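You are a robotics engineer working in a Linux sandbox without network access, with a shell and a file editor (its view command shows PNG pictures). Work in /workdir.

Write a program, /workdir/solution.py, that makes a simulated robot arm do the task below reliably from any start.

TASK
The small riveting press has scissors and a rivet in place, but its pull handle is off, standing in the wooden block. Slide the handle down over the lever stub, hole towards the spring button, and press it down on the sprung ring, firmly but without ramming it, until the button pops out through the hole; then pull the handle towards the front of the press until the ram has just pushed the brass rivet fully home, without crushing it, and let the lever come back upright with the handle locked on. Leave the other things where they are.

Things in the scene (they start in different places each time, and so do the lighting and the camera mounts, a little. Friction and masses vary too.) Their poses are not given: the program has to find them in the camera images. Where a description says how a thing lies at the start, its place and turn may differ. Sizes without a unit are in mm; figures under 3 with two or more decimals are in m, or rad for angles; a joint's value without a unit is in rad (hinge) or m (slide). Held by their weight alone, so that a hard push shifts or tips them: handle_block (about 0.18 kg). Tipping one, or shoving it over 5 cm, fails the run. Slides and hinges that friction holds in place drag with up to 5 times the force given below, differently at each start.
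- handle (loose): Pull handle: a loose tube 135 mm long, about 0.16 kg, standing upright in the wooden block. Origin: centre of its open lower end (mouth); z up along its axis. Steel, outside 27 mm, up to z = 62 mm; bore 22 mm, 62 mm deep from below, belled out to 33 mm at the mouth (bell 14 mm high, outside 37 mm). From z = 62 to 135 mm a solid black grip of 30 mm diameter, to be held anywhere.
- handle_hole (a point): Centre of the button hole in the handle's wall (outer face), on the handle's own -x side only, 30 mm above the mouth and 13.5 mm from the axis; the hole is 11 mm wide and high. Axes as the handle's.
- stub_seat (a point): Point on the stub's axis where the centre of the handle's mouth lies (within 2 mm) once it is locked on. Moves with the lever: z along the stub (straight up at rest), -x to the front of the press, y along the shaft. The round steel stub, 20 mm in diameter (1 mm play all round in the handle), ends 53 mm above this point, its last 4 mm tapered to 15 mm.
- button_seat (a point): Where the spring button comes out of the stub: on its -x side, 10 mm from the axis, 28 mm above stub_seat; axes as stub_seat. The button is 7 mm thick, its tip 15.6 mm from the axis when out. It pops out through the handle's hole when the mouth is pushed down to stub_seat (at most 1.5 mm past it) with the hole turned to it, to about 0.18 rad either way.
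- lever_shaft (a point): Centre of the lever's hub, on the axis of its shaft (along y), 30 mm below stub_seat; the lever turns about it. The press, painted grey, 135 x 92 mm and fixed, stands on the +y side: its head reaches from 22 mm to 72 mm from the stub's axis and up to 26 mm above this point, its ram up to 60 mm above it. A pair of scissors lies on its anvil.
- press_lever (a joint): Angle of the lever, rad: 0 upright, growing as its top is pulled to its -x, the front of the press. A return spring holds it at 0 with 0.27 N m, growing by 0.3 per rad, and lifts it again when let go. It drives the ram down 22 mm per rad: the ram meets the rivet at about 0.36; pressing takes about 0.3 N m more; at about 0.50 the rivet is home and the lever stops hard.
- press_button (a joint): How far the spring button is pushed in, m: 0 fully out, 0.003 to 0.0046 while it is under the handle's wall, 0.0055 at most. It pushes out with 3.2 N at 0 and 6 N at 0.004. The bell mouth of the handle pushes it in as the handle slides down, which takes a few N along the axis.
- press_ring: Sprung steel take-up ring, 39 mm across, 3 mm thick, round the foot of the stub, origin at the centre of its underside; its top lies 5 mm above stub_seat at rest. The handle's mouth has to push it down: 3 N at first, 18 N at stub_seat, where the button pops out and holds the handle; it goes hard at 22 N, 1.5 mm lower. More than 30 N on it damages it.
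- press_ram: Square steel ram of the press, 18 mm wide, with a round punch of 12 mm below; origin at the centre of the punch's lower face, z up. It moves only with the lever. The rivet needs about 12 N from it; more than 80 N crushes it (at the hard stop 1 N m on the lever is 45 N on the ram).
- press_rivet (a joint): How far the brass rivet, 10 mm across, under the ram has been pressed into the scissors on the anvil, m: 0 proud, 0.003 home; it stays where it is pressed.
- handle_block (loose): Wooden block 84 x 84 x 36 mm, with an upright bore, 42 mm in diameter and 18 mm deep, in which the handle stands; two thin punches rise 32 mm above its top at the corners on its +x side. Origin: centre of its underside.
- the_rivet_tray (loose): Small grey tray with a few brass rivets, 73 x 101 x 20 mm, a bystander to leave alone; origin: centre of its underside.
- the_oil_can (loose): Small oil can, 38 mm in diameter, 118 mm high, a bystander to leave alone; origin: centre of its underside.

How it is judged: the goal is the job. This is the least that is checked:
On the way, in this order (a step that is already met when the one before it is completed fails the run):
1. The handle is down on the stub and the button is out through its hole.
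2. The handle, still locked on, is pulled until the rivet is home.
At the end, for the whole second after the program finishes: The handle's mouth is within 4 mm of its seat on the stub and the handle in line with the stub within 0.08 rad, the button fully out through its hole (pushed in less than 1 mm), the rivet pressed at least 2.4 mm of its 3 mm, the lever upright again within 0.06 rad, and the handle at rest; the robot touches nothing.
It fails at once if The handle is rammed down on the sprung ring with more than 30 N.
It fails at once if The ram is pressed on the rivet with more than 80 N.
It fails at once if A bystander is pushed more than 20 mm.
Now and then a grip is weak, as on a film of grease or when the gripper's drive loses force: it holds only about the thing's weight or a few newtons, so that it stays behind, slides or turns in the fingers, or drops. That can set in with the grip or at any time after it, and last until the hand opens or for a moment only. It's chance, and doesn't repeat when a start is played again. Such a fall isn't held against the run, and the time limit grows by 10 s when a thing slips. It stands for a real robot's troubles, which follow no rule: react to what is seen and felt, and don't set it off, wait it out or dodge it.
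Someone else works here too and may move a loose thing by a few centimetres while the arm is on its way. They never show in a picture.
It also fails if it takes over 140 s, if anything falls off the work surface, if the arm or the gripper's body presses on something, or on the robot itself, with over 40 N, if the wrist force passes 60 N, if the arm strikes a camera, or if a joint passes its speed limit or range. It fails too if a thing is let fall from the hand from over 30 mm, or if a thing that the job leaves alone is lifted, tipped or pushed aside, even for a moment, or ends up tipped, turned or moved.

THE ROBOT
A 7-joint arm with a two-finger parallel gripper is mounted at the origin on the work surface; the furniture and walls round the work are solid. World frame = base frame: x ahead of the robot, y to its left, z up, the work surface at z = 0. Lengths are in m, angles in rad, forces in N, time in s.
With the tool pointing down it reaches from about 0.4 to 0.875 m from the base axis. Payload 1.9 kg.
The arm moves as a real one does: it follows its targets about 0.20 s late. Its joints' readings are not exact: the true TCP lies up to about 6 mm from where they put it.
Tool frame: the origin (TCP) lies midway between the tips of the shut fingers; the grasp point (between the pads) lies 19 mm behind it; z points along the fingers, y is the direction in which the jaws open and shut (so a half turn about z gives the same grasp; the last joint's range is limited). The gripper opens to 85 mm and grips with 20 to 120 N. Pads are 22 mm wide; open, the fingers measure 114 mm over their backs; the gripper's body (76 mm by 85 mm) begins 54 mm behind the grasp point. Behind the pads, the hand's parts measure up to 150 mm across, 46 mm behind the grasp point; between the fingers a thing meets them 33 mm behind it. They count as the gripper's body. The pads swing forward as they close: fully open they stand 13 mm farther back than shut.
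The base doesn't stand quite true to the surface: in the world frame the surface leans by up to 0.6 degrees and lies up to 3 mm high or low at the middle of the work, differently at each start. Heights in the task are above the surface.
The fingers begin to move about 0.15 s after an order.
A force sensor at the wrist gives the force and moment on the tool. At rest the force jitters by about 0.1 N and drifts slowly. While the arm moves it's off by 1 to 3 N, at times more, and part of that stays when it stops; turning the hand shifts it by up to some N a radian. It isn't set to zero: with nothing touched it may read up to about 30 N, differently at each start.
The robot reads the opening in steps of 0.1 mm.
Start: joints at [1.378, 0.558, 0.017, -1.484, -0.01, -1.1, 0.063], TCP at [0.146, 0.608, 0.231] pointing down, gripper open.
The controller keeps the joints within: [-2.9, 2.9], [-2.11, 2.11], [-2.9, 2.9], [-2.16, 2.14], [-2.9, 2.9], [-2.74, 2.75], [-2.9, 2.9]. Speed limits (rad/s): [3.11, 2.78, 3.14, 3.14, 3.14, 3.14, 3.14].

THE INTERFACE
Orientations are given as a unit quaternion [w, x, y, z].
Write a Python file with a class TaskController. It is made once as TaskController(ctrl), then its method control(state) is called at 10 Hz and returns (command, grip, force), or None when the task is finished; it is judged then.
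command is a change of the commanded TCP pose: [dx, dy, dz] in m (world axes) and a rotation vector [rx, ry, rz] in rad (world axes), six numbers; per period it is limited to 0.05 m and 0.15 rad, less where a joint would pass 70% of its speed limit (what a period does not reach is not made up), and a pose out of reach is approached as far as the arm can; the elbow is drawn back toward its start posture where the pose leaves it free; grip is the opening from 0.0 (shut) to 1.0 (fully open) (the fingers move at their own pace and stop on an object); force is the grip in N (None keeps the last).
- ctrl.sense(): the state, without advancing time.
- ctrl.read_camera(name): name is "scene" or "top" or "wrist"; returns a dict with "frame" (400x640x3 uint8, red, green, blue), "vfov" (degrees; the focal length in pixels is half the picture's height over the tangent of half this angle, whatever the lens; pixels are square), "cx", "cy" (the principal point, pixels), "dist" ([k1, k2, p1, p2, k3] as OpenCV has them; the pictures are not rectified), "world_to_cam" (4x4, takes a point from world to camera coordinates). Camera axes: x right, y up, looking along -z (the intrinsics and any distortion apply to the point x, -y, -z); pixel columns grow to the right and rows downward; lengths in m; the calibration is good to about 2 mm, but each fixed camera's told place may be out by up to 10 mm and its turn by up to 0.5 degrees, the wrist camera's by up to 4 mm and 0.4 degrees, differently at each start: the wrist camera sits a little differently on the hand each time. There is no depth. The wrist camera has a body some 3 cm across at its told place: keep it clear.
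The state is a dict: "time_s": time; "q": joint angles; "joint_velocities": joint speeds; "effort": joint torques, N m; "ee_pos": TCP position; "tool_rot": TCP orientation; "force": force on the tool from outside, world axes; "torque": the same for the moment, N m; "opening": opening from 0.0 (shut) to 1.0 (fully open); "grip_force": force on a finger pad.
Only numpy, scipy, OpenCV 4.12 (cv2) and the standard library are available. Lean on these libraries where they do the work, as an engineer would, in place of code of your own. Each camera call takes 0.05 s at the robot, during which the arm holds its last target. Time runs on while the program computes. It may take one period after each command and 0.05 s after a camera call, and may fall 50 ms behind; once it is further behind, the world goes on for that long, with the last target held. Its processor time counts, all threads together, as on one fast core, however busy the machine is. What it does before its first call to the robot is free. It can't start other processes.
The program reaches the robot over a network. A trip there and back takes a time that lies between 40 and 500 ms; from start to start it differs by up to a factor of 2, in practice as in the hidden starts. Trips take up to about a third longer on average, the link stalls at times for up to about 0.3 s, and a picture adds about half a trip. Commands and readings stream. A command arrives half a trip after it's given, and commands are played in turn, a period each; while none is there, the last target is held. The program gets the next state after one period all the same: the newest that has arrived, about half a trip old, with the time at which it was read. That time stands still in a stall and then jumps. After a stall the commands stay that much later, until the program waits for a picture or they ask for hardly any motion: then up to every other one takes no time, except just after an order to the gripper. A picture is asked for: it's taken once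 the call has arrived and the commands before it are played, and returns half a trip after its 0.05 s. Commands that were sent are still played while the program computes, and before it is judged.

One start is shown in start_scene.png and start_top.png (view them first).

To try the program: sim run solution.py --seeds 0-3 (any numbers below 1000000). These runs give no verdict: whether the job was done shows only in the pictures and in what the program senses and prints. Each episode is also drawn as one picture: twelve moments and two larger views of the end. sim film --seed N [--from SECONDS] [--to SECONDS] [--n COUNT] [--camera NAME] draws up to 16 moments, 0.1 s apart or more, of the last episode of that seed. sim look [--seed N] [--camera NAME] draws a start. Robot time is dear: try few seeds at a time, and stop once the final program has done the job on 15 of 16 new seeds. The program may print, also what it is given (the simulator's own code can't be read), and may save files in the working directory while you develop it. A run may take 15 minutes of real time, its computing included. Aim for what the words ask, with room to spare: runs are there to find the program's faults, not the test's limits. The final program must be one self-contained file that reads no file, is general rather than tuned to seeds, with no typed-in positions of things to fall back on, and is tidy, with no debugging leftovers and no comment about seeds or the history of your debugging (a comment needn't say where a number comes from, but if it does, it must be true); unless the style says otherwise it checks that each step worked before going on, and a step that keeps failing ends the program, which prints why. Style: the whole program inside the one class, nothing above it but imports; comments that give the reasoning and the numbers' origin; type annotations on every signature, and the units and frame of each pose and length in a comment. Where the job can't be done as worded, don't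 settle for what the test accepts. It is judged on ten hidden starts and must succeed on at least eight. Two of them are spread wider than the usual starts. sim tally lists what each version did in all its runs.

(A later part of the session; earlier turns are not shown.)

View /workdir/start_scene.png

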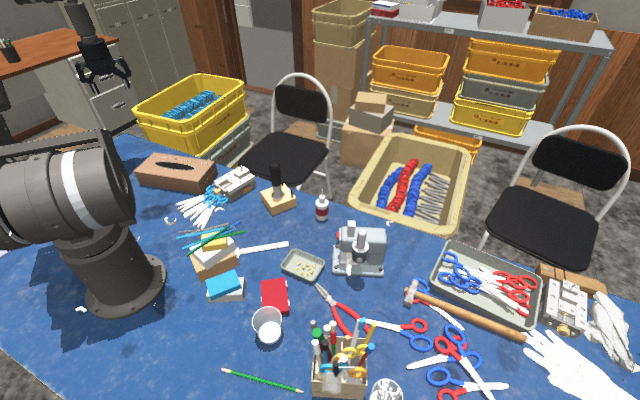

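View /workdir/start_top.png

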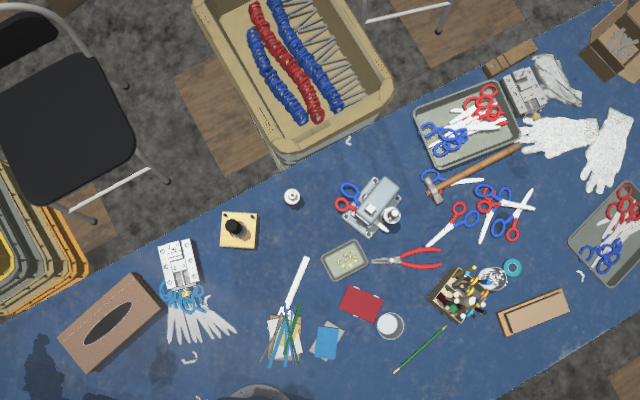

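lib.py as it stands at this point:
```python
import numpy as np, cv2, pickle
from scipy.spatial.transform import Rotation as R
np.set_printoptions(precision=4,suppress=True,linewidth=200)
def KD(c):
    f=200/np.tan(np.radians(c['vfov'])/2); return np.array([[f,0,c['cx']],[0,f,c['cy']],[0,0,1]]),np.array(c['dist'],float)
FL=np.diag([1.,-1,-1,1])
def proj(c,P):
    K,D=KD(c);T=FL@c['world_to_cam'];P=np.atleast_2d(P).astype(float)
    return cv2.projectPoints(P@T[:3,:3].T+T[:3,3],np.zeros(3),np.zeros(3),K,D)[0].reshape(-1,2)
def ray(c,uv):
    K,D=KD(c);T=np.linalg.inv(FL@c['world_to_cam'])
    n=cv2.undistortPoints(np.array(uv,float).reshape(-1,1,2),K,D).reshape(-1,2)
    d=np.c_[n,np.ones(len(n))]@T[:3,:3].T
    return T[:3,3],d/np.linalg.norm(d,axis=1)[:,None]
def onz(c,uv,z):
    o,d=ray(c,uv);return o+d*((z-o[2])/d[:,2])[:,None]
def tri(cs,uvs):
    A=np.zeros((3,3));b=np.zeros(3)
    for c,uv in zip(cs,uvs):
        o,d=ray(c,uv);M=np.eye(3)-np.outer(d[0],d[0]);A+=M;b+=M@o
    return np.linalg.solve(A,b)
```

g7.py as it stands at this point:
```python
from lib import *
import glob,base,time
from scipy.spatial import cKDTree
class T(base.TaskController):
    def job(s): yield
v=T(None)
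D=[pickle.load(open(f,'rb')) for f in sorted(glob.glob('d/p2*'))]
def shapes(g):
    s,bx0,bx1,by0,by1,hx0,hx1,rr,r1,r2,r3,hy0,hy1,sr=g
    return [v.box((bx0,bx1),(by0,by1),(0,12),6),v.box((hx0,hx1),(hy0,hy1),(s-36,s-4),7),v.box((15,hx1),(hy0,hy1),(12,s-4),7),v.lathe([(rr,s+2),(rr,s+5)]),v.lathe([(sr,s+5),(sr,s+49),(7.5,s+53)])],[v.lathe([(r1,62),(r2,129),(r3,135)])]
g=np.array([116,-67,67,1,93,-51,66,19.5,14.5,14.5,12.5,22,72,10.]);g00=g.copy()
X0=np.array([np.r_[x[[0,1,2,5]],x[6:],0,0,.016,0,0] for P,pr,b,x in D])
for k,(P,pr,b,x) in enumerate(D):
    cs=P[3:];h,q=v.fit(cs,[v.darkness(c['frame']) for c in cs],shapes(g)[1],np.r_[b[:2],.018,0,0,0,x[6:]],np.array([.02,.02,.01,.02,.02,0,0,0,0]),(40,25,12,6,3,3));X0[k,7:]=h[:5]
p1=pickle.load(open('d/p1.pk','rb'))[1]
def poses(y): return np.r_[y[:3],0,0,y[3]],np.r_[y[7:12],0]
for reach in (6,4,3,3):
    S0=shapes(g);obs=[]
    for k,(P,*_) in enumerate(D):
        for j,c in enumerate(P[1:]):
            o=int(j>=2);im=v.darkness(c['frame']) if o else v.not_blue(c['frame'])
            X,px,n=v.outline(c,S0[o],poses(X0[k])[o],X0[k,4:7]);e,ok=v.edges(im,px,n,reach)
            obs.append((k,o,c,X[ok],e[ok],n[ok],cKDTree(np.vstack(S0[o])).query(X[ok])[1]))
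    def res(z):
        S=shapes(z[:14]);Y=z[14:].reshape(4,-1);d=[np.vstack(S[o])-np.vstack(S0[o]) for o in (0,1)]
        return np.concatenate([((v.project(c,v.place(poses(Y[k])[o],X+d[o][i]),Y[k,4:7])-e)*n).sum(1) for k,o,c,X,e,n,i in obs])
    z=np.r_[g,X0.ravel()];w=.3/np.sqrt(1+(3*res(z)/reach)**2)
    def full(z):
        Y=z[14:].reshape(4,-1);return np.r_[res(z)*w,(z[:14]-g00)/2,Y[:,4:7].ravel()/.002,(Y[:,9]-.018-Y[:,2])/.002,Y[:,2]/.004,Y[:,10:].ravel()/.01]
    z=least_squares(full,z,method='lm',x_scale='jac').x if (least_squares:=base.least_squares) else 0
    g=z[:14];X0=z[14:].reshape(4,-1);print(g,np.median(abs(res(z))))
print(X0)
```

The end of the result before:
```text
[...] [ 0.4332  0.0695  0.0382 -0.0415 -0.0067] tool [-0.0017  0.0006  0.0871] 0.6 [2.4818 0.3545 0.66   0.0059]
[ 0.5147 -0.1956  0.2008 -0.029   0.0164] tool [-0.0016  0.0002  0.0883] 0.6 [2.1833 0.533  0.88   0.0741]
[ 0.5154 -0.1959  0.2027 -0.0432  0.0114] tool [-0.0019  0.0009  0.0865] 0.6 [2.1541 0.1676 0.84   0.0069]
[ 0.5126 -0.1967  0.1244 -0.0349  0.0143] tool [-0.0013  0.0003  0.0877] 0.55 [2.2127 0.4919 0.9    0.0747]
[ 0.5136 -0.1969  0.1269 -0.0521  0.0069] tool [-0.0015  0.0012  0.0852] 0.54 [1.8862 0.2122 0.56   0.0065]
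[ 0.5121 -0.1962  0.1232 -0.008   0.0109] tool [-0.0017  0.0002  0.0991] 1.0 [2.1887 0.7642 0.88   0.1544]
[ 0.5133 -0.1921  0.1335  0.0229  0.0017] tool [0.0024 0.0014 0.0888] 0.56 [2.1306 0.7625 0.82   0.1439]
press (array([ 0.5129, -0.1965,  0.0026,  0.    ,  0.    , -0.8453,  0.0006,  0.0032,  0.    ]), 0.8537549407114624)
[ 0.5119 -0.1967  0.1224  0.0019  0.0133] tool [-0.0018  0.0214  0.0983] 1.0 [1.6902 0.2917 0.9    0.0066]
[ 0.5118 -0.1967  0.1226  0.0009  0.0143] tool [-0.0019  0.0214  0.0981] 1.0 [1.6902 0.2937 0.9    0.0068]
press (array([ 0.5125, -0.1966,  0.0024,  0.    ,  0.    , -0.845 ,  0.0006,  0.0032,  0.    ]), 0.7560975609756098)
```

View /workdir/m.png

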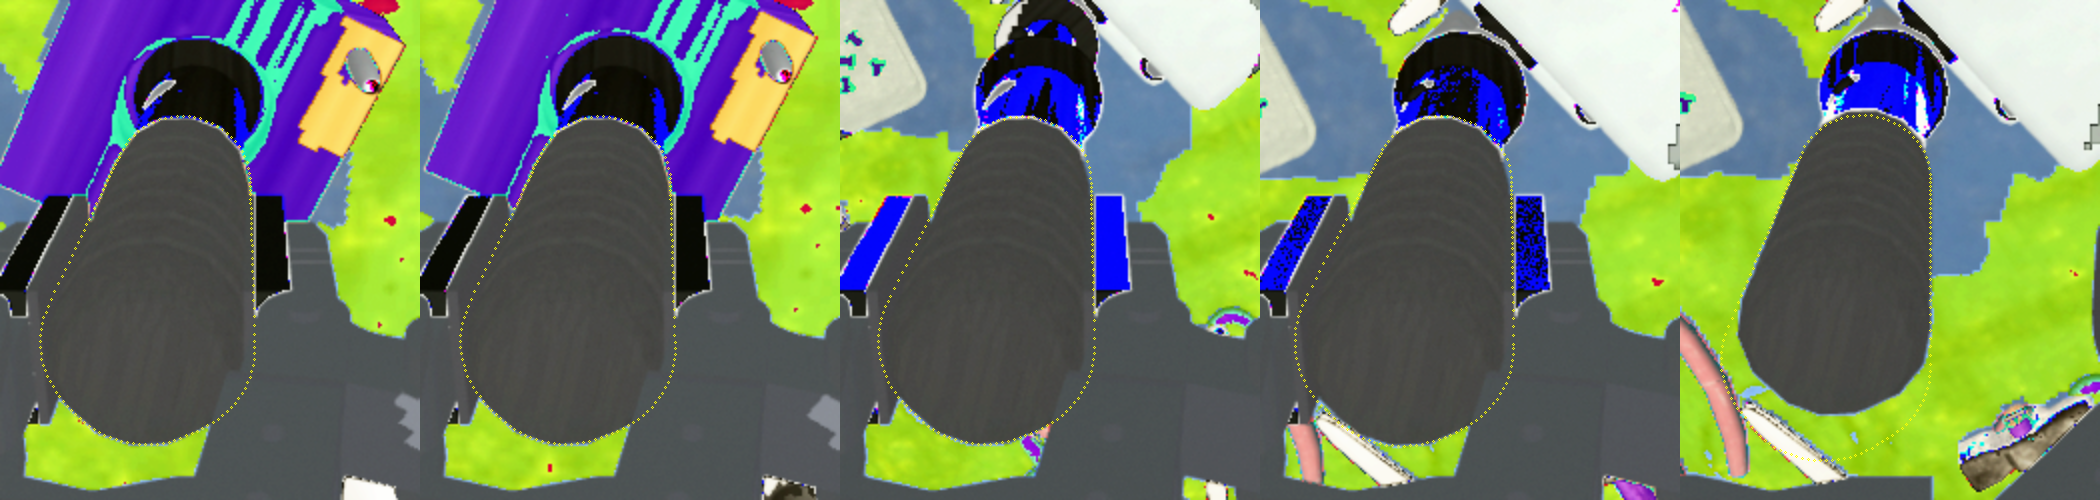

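```bash
cd /workdir; sed -e 's/^g=np.array.*/g=np.array([120,-67.5,67.5,1,93,-51,66,19.5,14.4,14.8,11,22,72,10.]);g00=g.copy();SG=np.array([.01,2,2,2,2,2,2,.2,.01,.01,.01,.3,.3,.2])/' -e 's/(z\[:14\]-g00)\/2/(z[:14]-g00)\/SG/' g7.py > g7b.py; python3 g7b.py; sed -i 's/\[120,/[118,/' g7b.py; python3 g7b.py
```

```text
[119.9996 -67.3931  68.8384   1.141   94.1584 -51.1408  65.7967  19.747   14.3981  14.7992  10.9997  22.2712  72.0721   9.9944] 0.5204846974859225
[119.9997 -67.3476  68.9465   1.195   94.2931 -51.005   65.788   19.6977  14.3985  14.7995  10.9997  22.3044  71.9136   9.9789] 0.4521917603252526
[119.9998 -67.3457  68.9341   1.2064  94.2963 -50.9344  65.7764  19.6395  14.3988  14.7996  10.9998  22.2839  71.845    9.971 ] 0.4441214880499525
[119.9998 -67.3523  68.9368   1.2084  94.3122 -50.9108  65.7831  19.6265  14.3988  14.7997  10.9998  22.2793  71.8264   9.971 ] 0.4405427702428001
[[ 0.5128 -0.1964  0.0019 -0.8471  0.0003  0.0028  0.0003  0.432   0.0694  0.0217  0.0036  0.0044]
 [ 0.626  -0.3145 -0.0019 -0.4256  0.0039  0.0022  0.0012  0.5286 -0.1126  0.0172  0.0027  0.0104]
 [ 0.572  -0.2905 -0.001  -0.5413  0.0012  0.0002  0.0003  0.5321 -0.0985  0.017   0.004  -0.0034]
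 [ 0.53   -0.2169 -0.0023 -0.8163  0.0002  0.003   0.0015  0.4894  0.0086  0.0177  0.0068  0.0031]]
[117.9998 -67.2316  68.8106   1.2206  94.0874 -51.201   66.0336  19.7904  14.3985  14.7993  10.9997  22.2716  72.1743  10.0429] 0.4472010961286449
[117.9999 -67.1651  68.9131   1.2577  94.1735 -51.1294  66.0543  19.7453  14.3988  14.7996  10.9997  22.2815  72.0768  10.0126] 0.4347675981741713
[117.9999 -67.163   68.899    1.2549  94.1667 -51.1103  66.0398  19.6927  14.399   14.7997  10.9998  22.2612  72.0216  10.0012] 0.42808040160434585
[117.9999 -67.1671  68.9105   1.247   94.1688 -51.1058  66.0471  19.6758  14.3991  14.7998  10.9997  22.2544  72.0081  10.0035] 0.4266528209287064
[[ 0.5128 -0.1964  0.0027 -0.8455  0.0003  0.003   0.0002  0.432   0.0695  0.0214  0.0038  0.0044]
 [ 0.626  -0.3145 -0.0011 -0.4248  0.0039  0.0024  0.001   0.5285 -0.1126  0.0169  0.0028  0.0105]
 [ 0.5721 -0.2904 -0.0003 -0.5401  0.0012  0.0003  0.0002  0.5321 -0.0985  0.0167  0.0042 -0.0034]
 [ 0.53   -0.2169 -0.0017 -0.8161  0.0002  0.0031  0.0014  0.4893  0.0086  0.0174  0.0071  0.003 ]]
```

```bash
cd /workdir; cat > solution.py <<'E'
from typing import Any, Generator, Optional, Sequence

import cv2
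import numpy as np
from scipy.ndimage import gaussian_filter1d, map_coordinates
from scipy.optimize import least_squares
from scipy.spatial.transform import Rotation


class TaskController:
    """Locks the pull handle on to the riveting press and sets the rivet.

    The job is one generator that yields a command each period, so that it reads from top to bottom.
    Lengths are in m, angles in rad, forces in N, all in the world frame, unless a comment says otherwise.
    A 'pose' is [x, y, z, rotation vector] of a thing in the world. The handle's origin is the centre of its
    mouth; the press's lies on the bench under the stub, with the lever's axes.
    The tool points down. Its 'yaw' is the bearing of its x axis, the side that the wrist camera is on; its
    'twist' is the yaw less the TCP's bearing from the base, which is about the last joint's angle, negated.

    An order shows in the readings up to about 1 s later (network, servo lag), so each contact is approached
    at a speed at which one more second of travel does no harm.
    """

    Steps = Generator[np.ndarray, None, Any]  # yields commands, may return a result
    Picture = dict[str, Any]                  # as read_camera returns it

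    UP = np.array([0.0, 0.0, 1.0])
    SEAT_Z = 0.119      # m, stub_seat above the bench, measured in wrist pictures
    STUB = 0.053        # m, stub's tip above the seat (task)
    SHAFT = 0.030       # m, lever's shaft below the seat (task)
    STAND_Z = 0.018     # m, handle's mouth above the bench in the block: 36 mm less the 18 mm bore
    HOLD = 0.091        # m, TCP above the mouth: the top is 25 mm behind the grasp point, 8 mm off the palm
    PALM = 0.083        # m, the same with the top against the palm: 135 - 33 - 19 mm
    TWIST_MAX = 2.62    # rad, the last joint's 2.9 less room for the elbow's swing
    SQUEEZE = 80.0      # N, grip: the pads' friction has to carry the ring's 22 N

    def __init__(self, ctrl: Any) -> None:
        self.ctrl = ctrl
        self.state: dict[str, Any] = {}
        self.fresh = True                # whether the state is newer than the one before
        self.pos = np.zeros(3)           # m, world: commanded TCP position
        self.rot = Rotation.identity()   # world: commanded tool orientation
        self.grip = 1.0
        self.bias = np.zeros(3)          # N, world: force reading with nothing touched
        self.mount = np.zeros(3)         # m, camera axes: true less told place of the wrist camera
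        # Convex parts in mm, in each thing's own frame: the task's sizes, completed from wrist pictures.
        self.press_parts = [
            self.box((-67.3, 69), (1.2, 94.2), (0, 12), 6),      # base plate
            self.box((-51, 66), (22, 72), (83, 115), 7),         # head
            self.box((15, 66), (22, 72), (12, 115), 7),          # column
            self.lathe([(19.6, 121), (19.6, 124)]),              # ring
            self.lathe([(10, 124), (10, 168), (7.5, 172)])]      # stub
        self.grip_parts = [self.lathe([(14.4, 62), (14.8, 129), (11, 135)])]  # the handle's black grip
        self.plan = self.job()

    def control(self, state: dict[str, Any]) -> Optional[tuple[np.ndarray, float, float]]:
        if not self.state:
            self.pos = np.array(state["ee_pos"], float)
            self.rot = Rotation.from_quat(np.roll(state["tool_rot"], -1))
        self.fresh = state["time_s"] != self.state.get("time_s")
        self.state = state
        try:
            return next(self.plan), self.grip, self.SQUEEZE
        except StopIteration:
            return None
        except RuntimeError as why:
            self.say(f"giving up: {why}")
            return None

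    def say(self, text: str) -> None:
        print(f"{self.state['time_s']:6.1f} s  {text}")

    # ---------------------------------------------------------------- the job

    def job(self) -> Steps:
        top = self.ctrl.read_camera("top")
        press, block = self.spot_press(top), self.spot_block(top)
        press = yield from self.survey_press(press)
        handle = np.r_[block[:2], press[2] + self.STAND_Z, 0, 0, 0]
        for _ in range(4):
            handle, hole = yield from self.survey_handle(handle)
            if (yield from self.fetch(handle, hole, press)):
                break
        else:
            raise RuntimeError("could not bring the handle to the stub")
        yield from self.lock(press)
        yield from self.pull(press)
        if not (yield from self.is_seated(press)):
            raise RuntimeError("the handle did not come back upright and seated")
        yield from self.move(self.pos + 0.06 * self.UP)
        self.say("done")

    def survey_press(self, rough: np.ndarray) -> Steps:
        """Returns the press's pose. Two views 2.2 rad apart also tell the wrist camera's mounting error,
        which turns with the hand while the press does not."""
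        pose = rough
        for _ in range(2):
            twist = self.wrap(pose[5] - self.bearing(pose))
            cams = []
            for turn in (0.0, 2.2 if twist < 0.4 else -2.2):
                yaw = pose[5] + turn
                # 58 mm over the stub and 30 mm back, the whole press shows clear of the fingers.
                yield from self.move(np.r_[pose[:2], 0.23] - 0.03 * self.heading(yaw), yaw)
                cams.append((yield from self.look()))
            images = [self.not_blue(cam["frame"]) for cam in cams]
            pose = self.scan(cams[0], images[0], self.press_parts, pose, self.grid(0.04, 0.004))
            pose, mount, share = self.fit(cams, images, self.press_parts, pose, [0.02, 0.02, 0.006, 0, 0, 0.2],
                                          [0.003, 0.003, 0.002], (30, 20, 12, 6, 3, 3))
            self.say(f"press at {pose[:3].round(4)}, turned {pose[5]:.2f}, outline matched {share:.2f}")
            if share > 0.5:  # about 0.8 is usual: the scissors and bolts are not in the model
                self.mount = mount
                return pose
        raise RuntimeError("the wrist camera does not find the press")

    def survey_handle(self, pose: np.ndarray) -> Steps:
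        """Returns the standing handle's pose and the bearing of its hole, looking from side after side."""
        twists = [self.TWIST_MAX, 1.2, -0.2, -1.5, -self.TWIST_MAX]
        twist, hole = twists.pop(0), None
        for _ in range(8):
            yaw = self.bearing(pose) + twist
            # 22 mm over the top and 25 mm aside, the camera sees the wall at about 20 degrees.
            yield from self.move(pose[:3] + 0.157 * self.UP + 0.025 * self.heading(yaw), yaw)
            cam = yield from self.look()
            seen = self.locate_handle(cam, pose, 0.07)
            if seen is None:
                self.say("no handle here, looking from higher up")
                yield from self.move(self.pos + 0.1 * self.UP)
                seen = self.locate_handle((yield from self.look()), pose, 0.14)
                if seen is None:
                    raise RuntimeError("no standing handle is to be seen")
            moved = np.linalg.norm(seen[:2] - pose[:2])
            pose = seen
            if moved > 0.03:  # too far off the view's middle to judge the hole
                continue
            hole, aside = self.find_hole(cam, pose)
            self.say(f"handle at {pose[:3].round(4)}, hole " + ("not seen" if hole is None else f"towards {hole:.2f}"))
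            if hole is None:
                if not twists:
                    break
                twist = twists.pop(0)
                continue
            facing = float(np.clip(self.wrap(hole - self.bearing(pose) - 0.15), -self.TWIST_MAX, self.TWIST_MAX))
            if abs(aside) < 0.75 or abs(facing - twist) < 0.1:  # farther round, its far end is lost to view
                return pose, hole
            twist = facing
        raise RuntimeError("the handle's hole is not to be seen")

    def grasp(self, handle: np.ndarray, yaw: float) -> Steps:
        """Grips the standing handle from above. Returns False, with the hand open and clear, if it has been
        moved or is not gripped firmly."""
        hold = self.place(handle, self.HOLD * self.UP)
        yield from self.move(hold + 0.05 * self.UP, yaw)
        yield from self.move(hold, speed=0.08)
        seen = self.locate_handle((yield from self.look()), handle, 0.012)
        if seen is not None and np.linalg.norm(self.place(seen, self.HOLD * self.UP)[:2] - hold[:2]) < 0.004:
            self.grip = 0.0
            for _ in range(25):
                yield from self.wait(1)
                if self.is_holding():
                    return True
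        self.say("the handle has moved, or the grip is not firm")
        yield from self.release()
        yield from self.move(self.pos + 0.06 * self.UP)
        return False

    def is_holding(self) -> bool:
        """The 30 mm grip reads 0.33 of the full opening."""
        return 0.28 < self.state["opening"] < 0.4 and self.state["grip_force"] > 0.6 * self.SQUEEZE

    def release(self) -> Steps:
        self.grip = 1.0
        for _ in range(25):
            yield from self.wait(1)
            if self.state["opening"] > 0.6:
                return
        raise RuntimeError("the gripper does not open")

    def grasp_yaw(self, handle: np.ndarray, turn: float, press: np.ndarray) -> float:
        """The yaw to grip at, so that the hand can turn the handle by `turn` on the way to the stub and has
        the least turning to do. The handle is round, so any yaw grips it."""
        here = np.linspace(-self.TWIST_MAX, self.TWIST_MAX, 105)
        there = self.wrap(here + self.bearing(handle) + turn - self.bearing(press))
        cost = abs(here - self.twist()) + 1.5 * abs(there - here) + 0.5 * abs(there) + 100 * (abs(there) > 2.4)
        return float(here[cost.argmin()] + self.bearing(handle))

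    def fetch(self, handle: np.ndarray, hole: float, press: np.ndarray) -> Steps:
        """Takes the handle from the block and starts it on the stub, hole to the front. Returns whether it
        got there; if not, the hand is open."""
        turn = press[5] + np.pi - hole
        yaw = self.grasp_yaw(handle, turn, press)
        if not (yield from self.grasp(handle, yaw)):
            return False
        # A trial lift that keeps the mouth inside the 18 mm bore, where a poor grip costs nothing.
        yield from self.move(self.pos + 0.012 * self.UP, speed=0.03)
        slid = yield from self.slide()
        if slid is None or slid > 0.003 or not self.is_holding():
            self.say("the handle stays behind, gripping it anew")
            yield from self.move(self.pos - 0.01 * self.UP, speed=0.03)
            yield from self.release()
            yield from self.move(self.pos + 0.06 * self.UP)
            return False
        # The mouth travels 35 mm above the stub's tip, the highest thing on the way.
        over = press[:3] + (self.SEAT_Z + self.STUB + self.HOLD + 0.035) * self.UP
        yield from self.move(np.r_[self.pos[:2], over[2]], speed=0.15)
        yield from self.move(over, yaw + turn, speed=0.2)
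        slid = yield from self.slide()
        if slid is None:
            raise RuntimeError("the handle was lost on the way")
        yield from self.move(over + (slid - 0.029) * self.UP, speed=0.06)
        return True

    def slide(self) -> Steps:
        """Returns how far (m) the handle has slid down in the fingers, or None if it does not hang there."""
        cam = yield from self.look()
        image = self.darkness(cam["frame"])
        held = np.r_[self.pos - self.HOLD * self.UP, 0, 0, 0]
        pose = self.scan(cam, image, self.grip_parts, held, np.outer(np.arange(-0.036, 0.007, 0.002), self.UP))
        pose, _, share = self.fit([cam], [image], self.grip_parts, pose, [0.001, 0.001, 0.003, 0.004, 0.004, 0],
                                  [0, 0, 0], (8, 5, 3))
        slid = held[2] - pose[2]
        self.say(f"in hand: slid {slid * 1000:.1f} mm, outline matched {share:.2f}")
        # The black fingers hide about 0.4 of the outline.
        return slid if share > 0.35 and self.state["opening"] > 0.28 else None

    def lock(self, press: np.ndarray) -> Steps:
        """Presses the handle home, lets go and sees whether it stays down; if the ring lifts it again, turns
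        the hole to the button anew and presses a little harder."""
        seat = press[:3] + self.SEAT_Z * self.UP
        yield from self.zero_force()
        yield from self.sink(seat[2] + self.HOLD + 0.026, 0.012)
        slid = (yield from self.slide()) or 0.0
        yield from self.sink(seat[2] + self.HOLD + slid + 0.009, 0.009)
        for attempt, offset in enumerate((0.0, 0.25, -0.25, None)):
            # The button pops at 18 N and the ring goes hard at 22 N; about 1.5 N more comes in late.
            yield from self.press_down(seat, 19.5 + min(attempt, 1))
            yield from self.move(self.pos + 0.003 * self.UP)
            yield from self.release()
            if (yield from self.is_seated(press)):
                return
            if offset is None:
                break
            handle = np.r_[seat + 0.005 * self.UP, 0, 0, 0]
            yield from self.move(self.pos + 0.04 * self.UP)
            for _ in range(3):
                handle, hole = yield from self.survey_handle(handle)
                turn = self.wrap(press[5] + np.pi - hole) + offset
                yaw = self.grasp_yaw(handle, turn, press)
                if (yield from self.grasp(handle, yaw)):
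                    break
            else:
                raise RuntimeError("cannot grip the handle on the stub")
            yield from self.move(self.pos, yaw + turn)
        raise RuntimeError("the button does not catch the handle")

    def give_way(self, force: np.ndarray) -> np.ndarray:
        """A sideways step (m, world) that eases the side force: 0.03 mm per N above 1.5 N is slow enough
        for the lag at the arm's stiffness of a few N/mm."""
        side = force - np.clip(force, -1.5, 1.5)
        return 3e-5 * np.clip(side, -6, 6) * [1, 1, 0]

    def sink(self, z: float, speed: float) -> Steps:
        """Slides the handle down the stub until the TCP is at height z (m). Pushing the button in takes
        about 4 N; at twice that it stops short, and leaves the rest to press_down."""
        while self.pos[2] > z and self.force()[2] < 9:
            force = self.force()
            down = 0.1 * speed * (1.0 if np.hypot(*force[:2]) < 8 else 0.2)
            yield self.step(self.pos + (self.give_way(force) - down * self.UP) * self.fresh)

    def press_down(self, seat: np.ndarray, target: float) -> Steps:
        """Presses on the ring (3 N/mm) up to the target force, slower as the force grows. Should the fingers
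        slide, the palm takes over the push, so the lowest height allows for that."""
        lowest = seat[2] + self.PALM - 0.009
        while self.force()[2] < target and self.pos[2] > lowest:
            force = self.force()
            speed = np.interp(force[2], [7, 12, 16], [0.002, 0.001, 0.0005])
            yield self.step(self.pos + (self.give_way(force) - 0.1 * speed * self.UP) * self.fresh)
        yield from self.wait(8)
        self.say(f"pressed with {self.force()[2]:.1f} N, mouth {(self.state['ee_pos'][2] - self.HOLD - seat[2]) * 1000:.1f} mm above the seat")

    def hook(self, press: np.ndarray, angle: float, radius: float = 0.145) -> np.ndarray:
        """TCP (m, world) at which the open hand's rear fingertip touches the back of the grip, `radius` (m)
        along the lever from its shaft, with the lever at `angle`. That fingertip is 42.5 mm aside of the
        TCP and 13 mm above it; the grip's radius is 15 mm."""
        front = -self.heading(press[5])
        along = np.sin(angle) * front + np.cos(angle) * self.UP
        ahead = np.cos(angle) * front - np.sin(angle) * self.UP
        shaft = press[:3] + (self.SEAT_Z - self.SHAFT) * self.UP
        return shaft + radius * along - 0.015 * ahead + 0.0425 * front - 0.013 * self.UP

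    def is_seated(self, press: np.ndarray) -> Steps:
        """Stands the open hand astride the handle, jaws in line with the pull, and checks that the handle is
        upright and down on its seat. Only the button can hold it there: else the ring lifts it 5 mm."""
        sides = press[5] + np.array([0.5, -0.5]) * np.pi
        twists = self.wrap(sides - self.bearing(press))
        yaw = sides[np.argmin(abs(twists - self.twist()) + 100 * (abs(twists) > self.TWIST_MAX))]
        yield from self.move(self.hook(press, 0.0) + 0.0275 * self.heading(press[5]), yaw)
        seat = np.r_[press[:3] + self.SEAT_Z * self.UP, 0, 0, 0]
        pose = self.locate_handle((yield from self.look()), seat, 0.008, rise=0.006, lean=0.03)
        if pose is None:
            return False
        high, lean = pose[2] - seat[2], np.hypot(*pose[3:5])
        self.say(f"handle {high * 1000:.1f} mm above its seat, leaning {lean:.3f}")
        return high < 0.0028 and lean < 0.07

    def pull(self, press: np.ndarray) -> Steps:
        """Draws the handle forward with the rear finger until the lever's hard stop is felt, and leads it
        back. A hand clamped on it would have to tilt with it, which folds the elbow past its range; the
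        upright hand also keeps the force sensor's zero."""
        front = -self.heading(press[5])
        shaft = press[:3] + (self.SEAT_Z - self.SHAFT) * self.UP
        angle, radius = -0.03, 0.145
        yield from self.move(self.hook(press, angle))
        yield from self.zero_force()
        trace = []  # (lever angle, moment on the lever in N m)
        while True:
            tip = self.state["ee_pos"] - 0.0425 * front + 0.013 * self.UP - shaft
            force = -self.force()
            now = np.arctan2(tip @ front, tip[2]) + np.arcsin(0.015 / radius)
            if self.fresh:
                trace.append((now, tip[2] * (force @ front) - (tip @ front) * force[2]))
            angles, moments = np.array(trace or [(now, 0.0)]).T
            moment = np.median(moments[-3:])
            # With the handle's play, the rivet is met at 0.38 and the stop at 0.52. In between the moment is
            # level; the stop shows as a rise over that level, whatever the rivet's friction.
            level = moments[(angles > 0.42) & (angles < 0.48)]
            if now > 0.48 and len(level) and moment > np.median(level) + 0.25:
                home = True
                break
            # 1.8 N m less the spring's 0.35 is 65 N on the ram, short of the 80 N that crush the rivet.
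            if moment > 1.8 or angle > 0.64:
                home = False
                break
            if self.fresh:
                # The moment climbs 30 N m/rad at the stop: at 0.012 rad/s the lag adds 0.35 N m, or 16 N.
                angle += 0.1 * np.interp(angle, [0.28, 0.36, 0.47, 0.5], [0.15, 0.05, 0.04, 0.012])
                radius -= 4e-5 * np.clip(force @ tip / radius, -5, 5)  # so that the finger does not rub along
            yield self.step(self.hook(press, angle, radius))
        yield from self.wait(5)
        self.say(f"lever at {now:.3f} with {moment:.2f} N m")
        while angle > -0.03:
            angle -= 0.018
            yield self.step(self.hook(press, angle, radius))
        if not home:
            raise RuntimeError("the lever's stop was not felt where the rivet is home")

    # ---------------------------------------------------------------- motion

    @staticmethod
    def wrap(angle: Any) -> Any:
        return (angle + np.pi) % (2 * np.pi) - np.pi

    @staticmethod
    def heading(angle: float) -> np.ndarray:
        return np.array([np.cos(angle), np.sin(angle), 0.0])

    @staticmethod
    def bearing(vector: np.ndarray) -> float:
        return float(np.arctan2(vector[1], vector[0]))

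    def twist(self) -> float:
        return self.wrap(self.bearing(self.rot.apply([1, 0, 0])) - self.bearing(self.pos))

    def force(self) -> np.ndarray:
        """Contact force on the tool (N, world)."""
        return self.state["force"] - self.bias

    def step(self, pos: np.ndarray, rot: Optional[Rotation] = None) -> np.ndarray:
        """The command that takes the commanded TCP pose to pos (m, world) and rot."""
        rot = self.rot if rot is None else rot
        command = np.r_[pos - self.pos, (rot * self.rot.inv()).as_rotvec()]
        self.pos, self.rot = np.array(pos, float), rot
        return command

    def wait(self, periods: int) -> Steps:
        for _ in range(periods):
            yield np.zeros(6)

    def move(self, pos: np.ndarray, yaw: Optional[float] = None, speed: float = 0.25) -> Steps:
        """Moves smoothly to pos (m, world) and yaw at a mean speed (m/s). The path runs round the base, which
        keeps it within reach, and the twist never passes through the last joint's gap. At 0.9 rad/s no joint
        nears the limit beyond which commands are cut short."""
        yaw = self.bearing(self.pos) + self.twist() if yaw is None else yaw
        start = np.array([np.hypot(*self.pos[:2]), self.bearing(self.pos), self.pos[2], self.twist()])
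        way = np.array([np.hypot(*pos[:2]), self.bearing(pos), pos[2], self.wrap(yaw - self.bearing(pos))]) - start
        length = np.linalg.norm(way[:3] * [1, start[0], 1])
        turn = max(abs(way[3]), abs(way[3] + way[1]))
        seconds = max(length / speed, turn / 0.9, 1.8 * np.sqrt(length), 0.8 * np.sqrt(turn))  # roots: gentle starts
        periods = int(10 * seconds) + 1
        for share in 0.5 - 0.5 * np.cos(np.pi * np.arange(1, periods + 1) / periods):
            radius, bearing, z, twist = start + share * way
            yield self.step(radius * self.heading(bearing) + z * self.UP,
                            Rotation.from_euler("xz", [np.pi, bearing + twist]))

    def zero_force(self) -> Steps:
        """Waits for the arm to come to rest, then takes the force reading as zero."""
        readings = []
        for _ in range(30):
            yield from self.wait(1)
            still = np.linalg.norm(self.state["ee_pos"] - self.pos) < 0.003 and abs(self.state["joint_velocities"]).max() < 0.01
            readings = readings + [self.state["force"]] if still else []
            if len(readings) == 3:
                break
        self.bias = np.mean(readings or [self.state["force"]], axis=0)

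    def look(self) -> Steps:
        """Returns a wrist picture, taken once the servos have had twice their lag to catch up."""
        yield from self.wait(4)
        cam = self.ctrl.read_camera("wrist")
        self.state = self.ctrl.sense()
        return cam

    # ---------------------------------------------------------------- shapes and pictures

    @staticmethod
    def lathe(profile: Sequence[tuple[float, float]]) -> np.ndarray:
        """Points (m) of a round part, from its (radius, z) profile in mm."""
        a = np.linspace(0, 2 * np.pi, 32, endpoint=False)
        return np.vstack([np.c_[r * np.cos(a), r * np.sin(a), np.full(32, z)] for r, z in profile]) / 1000

    def box(self, xs: tuple[float, float], ys: tuple[float, float], zs: tuple[float, float], r: float) -> np.ndarray:
        """Points (m) of a box with rounded sides and top, from its extents and edge radius in mm."""
        corner = self.lathe([(r, zs[0]), (r, zs[1] - r), (0.7 * r, zs[1] - 0.3 * r), (0.01, zs[1])])[::2]
        return np.vstack([corner + np.array([x, y, 0]) / 1000
                          for x in (xs[0] + r, xs[1] - r) for y in (ys[0] + r, ys[1] - r)])

    @staticmethod
    def grid(reach: float, pitch: float) -> np.ndarray:
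        """Level shifts (m, world) up to `reach` either way."""
        ticks = np.arange(-reach, reach + pitch / 2, pitch)
        return np.array([[x, y, 0.0] for x in ticks for y in ticks])

    @staticmethod
    def place(pose: np.ndarray, points: np.ndarray) -> np.ndarray:
        """Points (m) from a thing's own frame to the world."""
        return Rotation.from_rotvec(pose[3:6]).apply(points) + pose[:3]

    @staticmethod
    def project(cam: Picture, points: np.ndarray, mount: np.ndarray) -> np.ndarray:
        """Pixels of points (m, world), for a camera that is `mount` (m, camera axes) off its told place."""
        to_cam = cam["world_to_cam"]
        local = (points.reshape(-1, 3) @ to_cam[:3, :3].T + to_cam[:3, 3] - mount) * [1, -1, -1]
        focal = cam["frame"].shape[0] / 2 / np.tan(np.radians(cam["vfov"]) / 2)
        matrix = np.array([[focal, 0, cam["cx"]], [0, focal, cam["cy"]], [0, 0, 1]])
        pixels = cv2.projectPoints(local, np.zeros(3), np.zeros(3), matrix, np.array(cam["dist"], float))[0]
        return pixels.reshape(*points.shape[:-1], 2)

    @staticmethod
    def warmth(frame: np.ndarray) -> np.ndarray:
        """(R - B) / (R + B), which shadows hardly change: 0 on grey, above on wood, and shifted so that the
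        blue bench reads about -0.25 whatever the light's colour."""
        red, _, blue = cv2.split(frame.astype(np.float32))
        warmth = (red - blue) / (red + blue + 1)
        bench = warmth[warmth < -0.1]
        return warmth - (np.clip(np.median(bench) + 0.25, -0.03, 0.08) if bench.size else 0)

    def not_blue(self, frame: np.ndarray) -> np.ndarray:
        """1 on the press, 0 on the bench."""
        return np.clip((self.warmth(frame) + 0.22) / 0.18, 0, 1)

    @staticmethod
    def darkness(frame: np.ndarray) -> np.ndarray:
        """High on the black grip, and lower by 0.5 or more on what lies behind it, even in shadow."""
        return -2.5 * np.log(frame.max(axis=2).astype(np.float32) + 80)

    # ---------------------------------------------------------------- rough places, from the top camera

    def search_top(self, cam: Picture, z: float, zones: list[tuple[str, float, np.ndarray]],
                   yaws: np.ndarray) -> np.ndarray:
        """Returns the pose at which a pattern of colours fits best, anywhere in reach. The picture is laid flat
        at height z (m) in 4 mm cells. A zone is (colour, floor, mask); the score is the product of the shares
        of the zones that have their colour, each raised to at least its floor."""
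        xs, ys = np.arange(0.3, 0.95, 0.004), np.arange(-0.7, 0.7, 0.004)
        cells = np.stack(np.broadcast_arrays(xs[:, None], ys[None, :], z), axis=-1)
        flat = cv2.remap(cam["frame"], self.project(cam, cells, np.zeros(3)).astype(np.float32), None, cv2.INTER_LINEAR)
        warmth, value = self.warmth(flat), flat.max(axis=2)
        red = (flat[..., 0] > 1.6 * flat[..., 1]) & (value > 60)
        colours = {"blue": warmth < -0.15, "vivid blue": warmth < -0.39, "red": red,
                   "grey": (abs(warmth) < 0.1) & (value > 70), "black": (abs(warmth) < 0.15) & (value < 80),
                   "wood": (warmth > 0.06) & (value > 90) & ~red, "not wood": warmth < 0.06}
        scores = np.ones((len(yaws), *value.shape), np.float32)
        for score, yaw in zip(scores, yaws):
            for colour, floor, mask in zones:
                turn = cv2.getRotationMatrix2D((len(mask) // 2,) * 2, np.degrees(yaw), 1)
                kernel = cv2.warpAffine(mask.astype(np.float32), turn, mask.shape)
                share = cv2.filter2D(colours[colour].astype(np.float32), -1, kernel / kernel.sum(),
                                     borderType=cv2.BORDER_CONSTANT)
                score *= floor + (1 - floor) * share
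        k, i, j = np.unravel_index(scores.argmax(), scores.shape)
        return np.array([xs[i], ys[j], 0, 0, 0, yaws[k]])

    def spot_press(self, cam: Picture) -> np.ndarray:
        """The press is a grey plate and ring on the blue bench, with the scissors' red and blue bows beside it."""
        x, y = np.mgrid[-35:36, -35:36] * 4.0  # mm, press frame
        plate, stub = np.maximum(abs(x) - 67, abs(y - 47) - 46), np.hypot(x, y)
        zones = [("grey", 0.0, (plate < -4) | (stub < 17)),
                 ("blue", 0.0, (abs(plate - 14) < 8) & (stub > 26) & (y < 90)),
                 ("red", 0.05, abs(np.hypot(x + 42, y - 108) - 12) < 6),
                 ("vivid blue", 0.15, abs(np.hypot(x + 2, 0.8 * (y - 114)) - 13) < 6)]
        return self.search_top(cam, 0.07, zones, np.radians(np.arange(-180, 180, 10)))

    def spot_block(self, cam: Picture) -> np.ndarray:
        """The block is a wooden square with the black grip in its middle."""
        x, y = np.mgrid[-22:23, -22:23] * 4.0  # mm, block frame
        square, axis = np.maximum(abs(x), abs(y)), np.hypot(x, y)
        zones = [("wood", 0.0, (square < 39) & (axis > 27)), ("black", 0.0, axis < 24),
                 ("not wood", 0.0, abs(square - 55) < 7), ("blue", 0.5, abs(square - 55) < 7)]
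        return self.search_top(cam, 0.036, zones, np.radians(np.arange(-45, 45, 15)))

    # ---------------------------------------------------------------- exact poses, from the wrist camera

    def outline(self, cam: Picture, parts: list[np.ndarray], pose: np.ndarray, mount: np.ndarray) -> list[np.ndarray]:
        """A thing's silhouette, every 3 pixels: points (m, own frame), their pixels, outward normals."""
        size = cam["frame"].shape[:2]
        corners = [self.project(cam, self.place(pose, part), mount).astype(np.float32) for part in parts]
        hulls = [cv2.convexHull(pixels, returnPoints=False).ravel() for pixels in corners]
        cover = np.zeros(size, np.uint8)
        for pixels, hull in zip(corners, hulls):
            cv2.fillConvexPoly(cover, np.round(pixels[hull]).astype(np.int32), 1)
        found = []
        for part, pixels, hull in zip(parts, corners, hulls):
            hull = np.r_[hull, hull[0]]
            sides = np.diff(pixels[hull], axis=0)
            lengths = np.linalg.norm(sides, axis=1)
            arc = np.r_[0, np.cumsum(lengths)]
            marks = np.arange(1, arc[-1], 3.0)
            k = np.searchsorted(arc, marks) - 1
            share = ((marks - arc[k]) / lengths[k])[:, None]
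            points = part[hull[k]] * (1 - share) + part[hull[k + 1]] * share
            normals = np.c_[sides[k, 1], -sides[k, 0]] / lengths[k, None]
            pixels = self.project(cam, self.place(pose, points), mount)
            beyond = np.round(pixels + 2.5 * normals).astype(int)
            free = (beyond > 5).all(axis=1) & (beyond < np.array(size[::-1]) - 6).all(axis=1)
            free[free] = cover[beyond[free, 1], beyond[free, 0]] == 0
            found.append((points[free], pixels[free], normals[free]))
        return [np.concatenate(column) for column in zip(*found)]

    @staticmethod
    def sample(image: np.ndarray, pixels: np.ndarray) -> np.ndarray:
        return map_coordinates(image, [pixels[..., 1], pixels[..., 0]], order=1, mode="nearest")

    def scan(self, cam: Picture, image: np.ndarray, parts: list[np.ndarray], pose: np.ndarray,
             shifts: np.ndarray) -> np.ndarray:
        """The pose, moved by that one of the shifts (m, world) at which the image is highest just inside the
        silhouette against just outside."""
        points, _, normals = self.outline(cam, parts, pose, self.mount)
        if not len(points):
            return pose
        pixels = self.project(cam, self.place(pose, points[::2]) + shifts[:, None], self.mount)
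        soft = cv2.GaussianBlur(image, (0, 0), 2.5)
        contrast = self.sample(soft, pixels - 6 * normals[::2]) - self.sample(soft, pixels + 6 * normals[::2])
        return np.r_[pose[:3] + shifts[np.minimum(contrast, 1).mean(axis=1).argmax()], pose[3:]]

    def edges(self, image: np.ndarray, pixels: np.ndarray, normals: np.ndarray, reach: int) -> tuple[np.ndarray, np.ndarray]:
        """Where the image falls most steeply along each normal, within `reach` pixels, and whether that fall
        is a clear one."""
        t = np.arange(-reach - 3, reach + 3.1, 0.5)
        profiles = self.sample(image, pixels[:, None] + t[None, :, None] * normals[:, None])
        fall = -5 * gaussian_filter1d(profiles, 2, axis=1, order=1)  # scaled so that a unit step gives about 1
        k = np.argmax((fall * np.exp(-0.5 * (t / reach) ** 2))[:, 6:-6], axis=1) + 6
        before, peak, after = (fall[np.arange(len(k)), k + i] for i in (-1, 0, 1))
        vertex = np.clip(0.5 * (before - after) / np.minimum(before - 2 * peak + after, -1e-6), -1, 1)
        return pixels + (t[k] + 0.5 * vertex)[:, None] * normals, peak > 0.35

    def fit(self, cams: list[Picture], images: list[np.ndarray], parts: list[np.ndarray], pose: np.ndarray,
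            pose_doubt: Sequence[float], mount_doubt: Sequence[float],
            reaches: Sequence[int]) -> tuple[np.ndarray, np.ndarray, float]:
        """Draws a thing's silhouette on to the edges in the images. The doubts (m, rad) say how far each
        number may be off; 0 fixes it. Returns the pose, the camera's mounting error, and the share of the
        outline that lies within 1.5 pixels of an edge."""
        guess, doubt = np.r_[pose, self.mount], np.r_[pose_doubt, mount_doubt]
        spread = np.diag(doubt)[:, doubt > 0]
        change = np.zeros(spread.shape[1])  # in units of doubt

        def misfit(trial: np.ndarray) -> np.ndarray:
            x = guess + spread @ trial
            return np.concatenate([((self.project(cam, self.place(x, points), x[6:]) - found) * normals).sum(axis=1)
                                   for cam, points, found, normals in matches])

        def cost(trial: np.ndarray) -> np.ndarray:
            return np.r_[misfit(trial) * weights, trial]

        for reach in reaches:
            matches, total = [], 0
            for cam, image in zip(cams, images):
                best = guess + spread @ change
                points, pixels, normals = self.outline(cam, parts, best[:6], best[6:])
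                found, clear = self.edges(image, pixels, normals, reach)
                if clear.sum() < 10:
                    return pose, self.mount, 0.0
                matches.append((cam, points[clear], found[clear], normals[clear]))
                total += len(points)
            for _ in range(2):  # Cauchy weights on the edges only, as some belong to other things
                weights = 0.3 / np.sqrt(1 + (3 * misfit(change) / reach) ** 2)
                change = least_squares(cost, change, method="lm", ftol=1e-3).x
        best = guess + spread @ change
        return best[:6], best[6:], float((abs(misfit(change)) < 1.5).sum() / total)

    def locate_handle(self, cam: Picture, guess: np.ndarray, reach: float, rise: float = 0.003,
                      lean: float = 0.01) -> Optional[np.ndarray]:
        """Pose of the upright handle within `reach` (m) of the guess, or None. `rise` (m) and `lean` (rad)
        are the doubts about its height and tilt."""
        image = self.darkness(cam["frame"])
        pose = self.scan(cam, image, self.grip_parts, np.r_[guess[:3], 0, 0, 0], self.grid(reach, 0.004))
        pose, _, share = self.fit([cam], [image], self.grip_parts, pose, [0.01, 0.01, rise, lean, lean, 0],
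                                  [0, 0, 0], (16, 10, 6, 3, 3))
        return pose if share > 0.65 else None

    def find_hole(self, cam: Picture, handle: np.ndarray) -> tuple[Optional[float], float]:
        """Bearing of the handle's hole (None if not in view) and how far round from the camera it lies.
        The steel wall is unrolled. Its shading runs along the axis, so the hole is where the wall at the hole's
        height (24 to 35 mm) differs from both the wall above and the wall below."""
        eye = np.linalg.inv(cam["world_to_cam"])[:3, 3] - handle[:3]
        aside, z = np.arange(-62, 63) * 0.02, np.arange(17, 46)  # rad round the axis; mm above the mouth
        a, h = np.meshgrid(self.bearing(eye) + aside, z / 1000)
        wall = np.c_[0.0135 * np.cos(a.ravel()), 0.0135 * np.sin(a.ravel()), h.ravel()]
        pixels = self.project(cam, self.place(handle, wall), self.mount).reshape(*a.shape, 2).astype(np.float32)
        flat = np.log(cv2.remap(cam["frame"].astype(np.float32), pixels, None, cv2.INTER_LINEAR) + 10)
        above, below = np.median(flat[z >= 39], axis=0), np.median(flat[z <= 21], axis=0)
        band = flat[(z >= 24) & (z <= 35)]
        odd = np.linalg.norm(band - np.clip(band, np.minimum(above, below), np.maximum(above, below)), axis=2)
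        odd = np.sort(odd, axis=0)[-5:].mean(axis=0)
        # The plain wall gives under 0.02. Saturating counts the hole's sunlit, faint parts like its dark ones.
        marks = np.tanh(odd / max(0.06, 0.2 * odd[15:-15].max()))
        inside = abs(np.arange(-32, 33) * 0.02) < 0.42  # 11 mm on a 13.5 mm radius, with plain wall either side
        score = np.correlate(np.pad(marks, 32), np.where(inside, 1.0, -1.0), "valid") / inside.sum()
        k = 17 + int(gaussian_filter1d(score, 2)[17:-17].argmax())
        return (self.wrap(self.bearing(eye) + aside[k]) if score[k] > 0.4 else None), aside[k]
E
cat > dbg_tail.py <<'E'

_Base=TaskController
class TaskController(_Base):
    def __init__(s,ctrl):
        import time
        s.P=[];s.log=[];s.said=[]
        class C:
            def sense(_): return ctrl.sense()
            def read_camera(_,n):
                c=ctrl.read_camera(n);s.P.append(dict(c,name=n,pos=s.pos.copy(),mount=s.mount.copy(),t=ctrl.sense()['time_s']));return c
        super().__init__(C())
    def say(s,t): s.said.append(t);super().say(t)
    def control(s,st):
        import pickle
        r=super().control(st);g=s.plan;names=[]
        while g is not None and getattr(g,'gi_frame',None): names.append(g.gi_code.co_name);g=g.gi_yieldfrom
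        s.log.append((names,st,s.pos.copy(),s.bias.copy()))
        if r is None:
            key='%d'%abs(s.log[0][1]['force'][0]*1000);print('key',key);pickle.dump((s.log,s.P,s.said),open('/workdir/d/r_%s.pk'%key,'wb'))
        return r
E
cat solution.py dbg_tail.py > dbg.py; python3 -c "
from lib import *
import solution,glob,time
v=solution.TaskController(None)
for f in sorted(glob.glob('d/p2*')):
    P,press,block,x=pickle.load(open(f,'rb'));t=time.process_time();print(v.spot_press(P[0]),press,v.spot_block(P[0]),block,time.process_time()-t);v.mount=x[6:]
    t=time.process_time();print(v.locate_handle(P[3],np.r_[block[:2]+.04,.018,0,0,0],.07),time.process_time()-t)
" && sim run dbg.py --seeds 1-4
```

```text
[ 0.512  -0.2     0.      0.      0.     -0.8727] [ 0.512  -0.2     0.      0.      0.     -0.8727] [0.448 0.072 0.    0.    0.    0.   ] [0.448 0.072 0.    0.    0.    0.   ] 0.6590289149999999
[ 0.4325  0.0685  0.0204 -0.0005  0.0035  0.    ] 0.104193078
[ 0.62   -0.308   0.      0.      0.     -0.3491] [ 0.62   -0.308   0.      0.      0.     -0.3491] [ 0.528 -0.104  0.     0.     0.     0.   ] [ 0.528 -0.104  0.     0.     0.     0.   ] 0.6708990980000002
[ 0.5285 -0.113   0.0176 -0.0043  0.0041  0.    ] 0.08857832900000018
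[ 0.568  -0.304   0.      0.      0.     -0.5236] [ 0.568  -0.304   0.      0.      0.     -0.5236] [ 0.54   -0.112   0.      0.      0.      0.2618] [ 0.536  -0.112   0.      0.      0.      0.2618] 0.7024965870000002
[ 0.5319 -0.0993  0.0168 -0.0012 -0.0032  0.    ] 0.05776959200000009
[ 0.528  -0.216   0.      0.      0.     -0.8727] [ 0.528  -0.216   0.      0.      0.     -0.8727] [ 0.504   0.012   0.      0.      0.     -0.2618] [ 0.504   0.008   0.      0.      0.     -0.2618] 0.6888187729999999
[ 0.4893  0.007   0.0168  0.0017 -0.0014  0.    ] 0.09571565299999962
seed 1: ran (65.78 s, 0.78 s of it while the program computed)
  peaks (forces smoothed over 0.04 s; joint_speed as a share of its limit): {'wrist_N': 18.76, 'joint_speed': 0.39}
  printed:
      10.4 s  press at [ 0.626  -0.3144 -0.0023], turned -0.42, outline matched 0.85
      13.0 s  handle at [ 0.5286 -0.1132  0.0171], hole towards 3.05
      17.7 s  in hand: slid 0.2 mm, outline matched 0.63
      21.1 s  in hand: slid 0.0 mm, outline matched 0.62
      28.5 s  in hand: slid 0.0 mm, outline matched 0.63
      41.0 s  pressed with 20.7 N, mouth 1.2 mm above the seat
      43.9 s  handle 2.4 mm above its seat, leaning 0.017
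      58.8 s  lever at 0.542 with 0.80 N m
      63.5 s  handle 2.4 mm above its seat, leaning 0.017
      64.1 s  done
    key 1258
seed 2: ran (64.24 s, 0.8 s of it while the program computed)
  peaks (forces smoothed over 0.04 s; joint_speed as a share of its limit): {'wrist_N': 20.03, 'joint_speed': 0.38}
  printed:
       9.6 s  press at [ 0.5297 -0.2165 -0.0025], turned -0.82, outline matched 0.84
      12.3 s  handle at [0.4893 0.0068 0.0163], hole towards 2.52
      16.8 s  in hand: slid -0.6 mm, outline matched 0.68
      20.2 s  in hand: slid -1.3 mm, outline matched 0.68
      27.4 s  in hand: slid -0.5 mm, outline matched 0.70
      39.9 s  pressed with 21.4 N, mouth -0.4 mm above the seat
      43.2 s  handle 1.5 mm above its seat, leaning 0.010
      57.6 s  lever at 0.539 with 0.88 N m
      62.1 s  handle 1.5 mm above its seat, leaning 0.049
      62.6 s  done
    key 316
seed 3: ran (85.36 s, 0.82 s of it while the program computed)
  peaks (forces smoothed over 0.04 s; joint_speed as a share of its limit): {'wrist_N': 18.14, 'joint_speed': 0.39}
  printed:
      10.8 s  press at [ 5.718e-01 -2.906e-01 -3.000e-04], turned -0.54, outline matched 0.76
      13.3 s  handle at [ 0.532  -0.0993  0.0168], hole towards -3.13
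      20.6 s  handle at [ 0.5328 -0.0984  0.0155], hole towards -2.74
      26.5 s  in hand: slid 2.3 mm, outline matched 0.52
      30.1 s  in hand: slid 0.8 mm, outline matched 0.54
      37.8 s  in hand: slid 0.8 mm, outline matched 0.53
      56.4 s  pressed with 19.8 N, mouth -13.5 mm above the seat
      59.6 s  handle 0.6 mm above its seat, leaning 0.026
      77.9 s  lever at 0.582 with 0.76 N m
      83.0 s  handle 0.7 mm above its seat, leaning 0.024
      83.4 s  done
    key 3875
seed 4: ran (85.66 s, 0.84 s of it while the program computed)
  peaks (forces smoothed over 0.04 s; joint_speed as a share of its limit): {'wrist_N': 20.83, 'joint_speed': 0.38}
  printed:
      10.3 s  press at [ 0.5438 -0.2368 -0.0019], turned -0.81, outline matched 0.87
      12.9 s  handle at [0.4607 0.022  0.0175], hole towards -2.96
      17.5 s  in hand: slid 0.4 mm, outline matched 0.61
      21.0 s  in hand: slid 1.8 mm, outline matched 0.51
      28.4 s  in hand: slid 0.3 mm, outline matched 0.56
      39.9 s  pressed with 19.8 N, mouth 2.1 mm above the seat
      42.8 s  handle 2.8 mm above its seat, leaning 0.016
      46.0 s  handle at [ 0.5435 -0.2356  0.1205], hole towards 2.37
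      61.2 s  pressed with 21.9 N, mouth 0.9 mm above the seat
      64.6 s  handle 2.7 mm above its seat, leaning 0.018
      79.5 s  lever at 0.544 with 0.81 N m
      84.1 s  handle 3.1 mm above its seat, leaning 0.018
      84.1 s  giving up: the handle did not come back upright and seated
    key 9599
seed 1 drawn, picture: /workdir/pics/film_11_1.png
seed 2 drawn, picture: /workdir/pics/film_11_2.png
seed 3 drawn, picture: /workdir/pics/film_11_3.png
seed 4 drawn, picture: /workdir/pics/film_11_4.png
4 run
```

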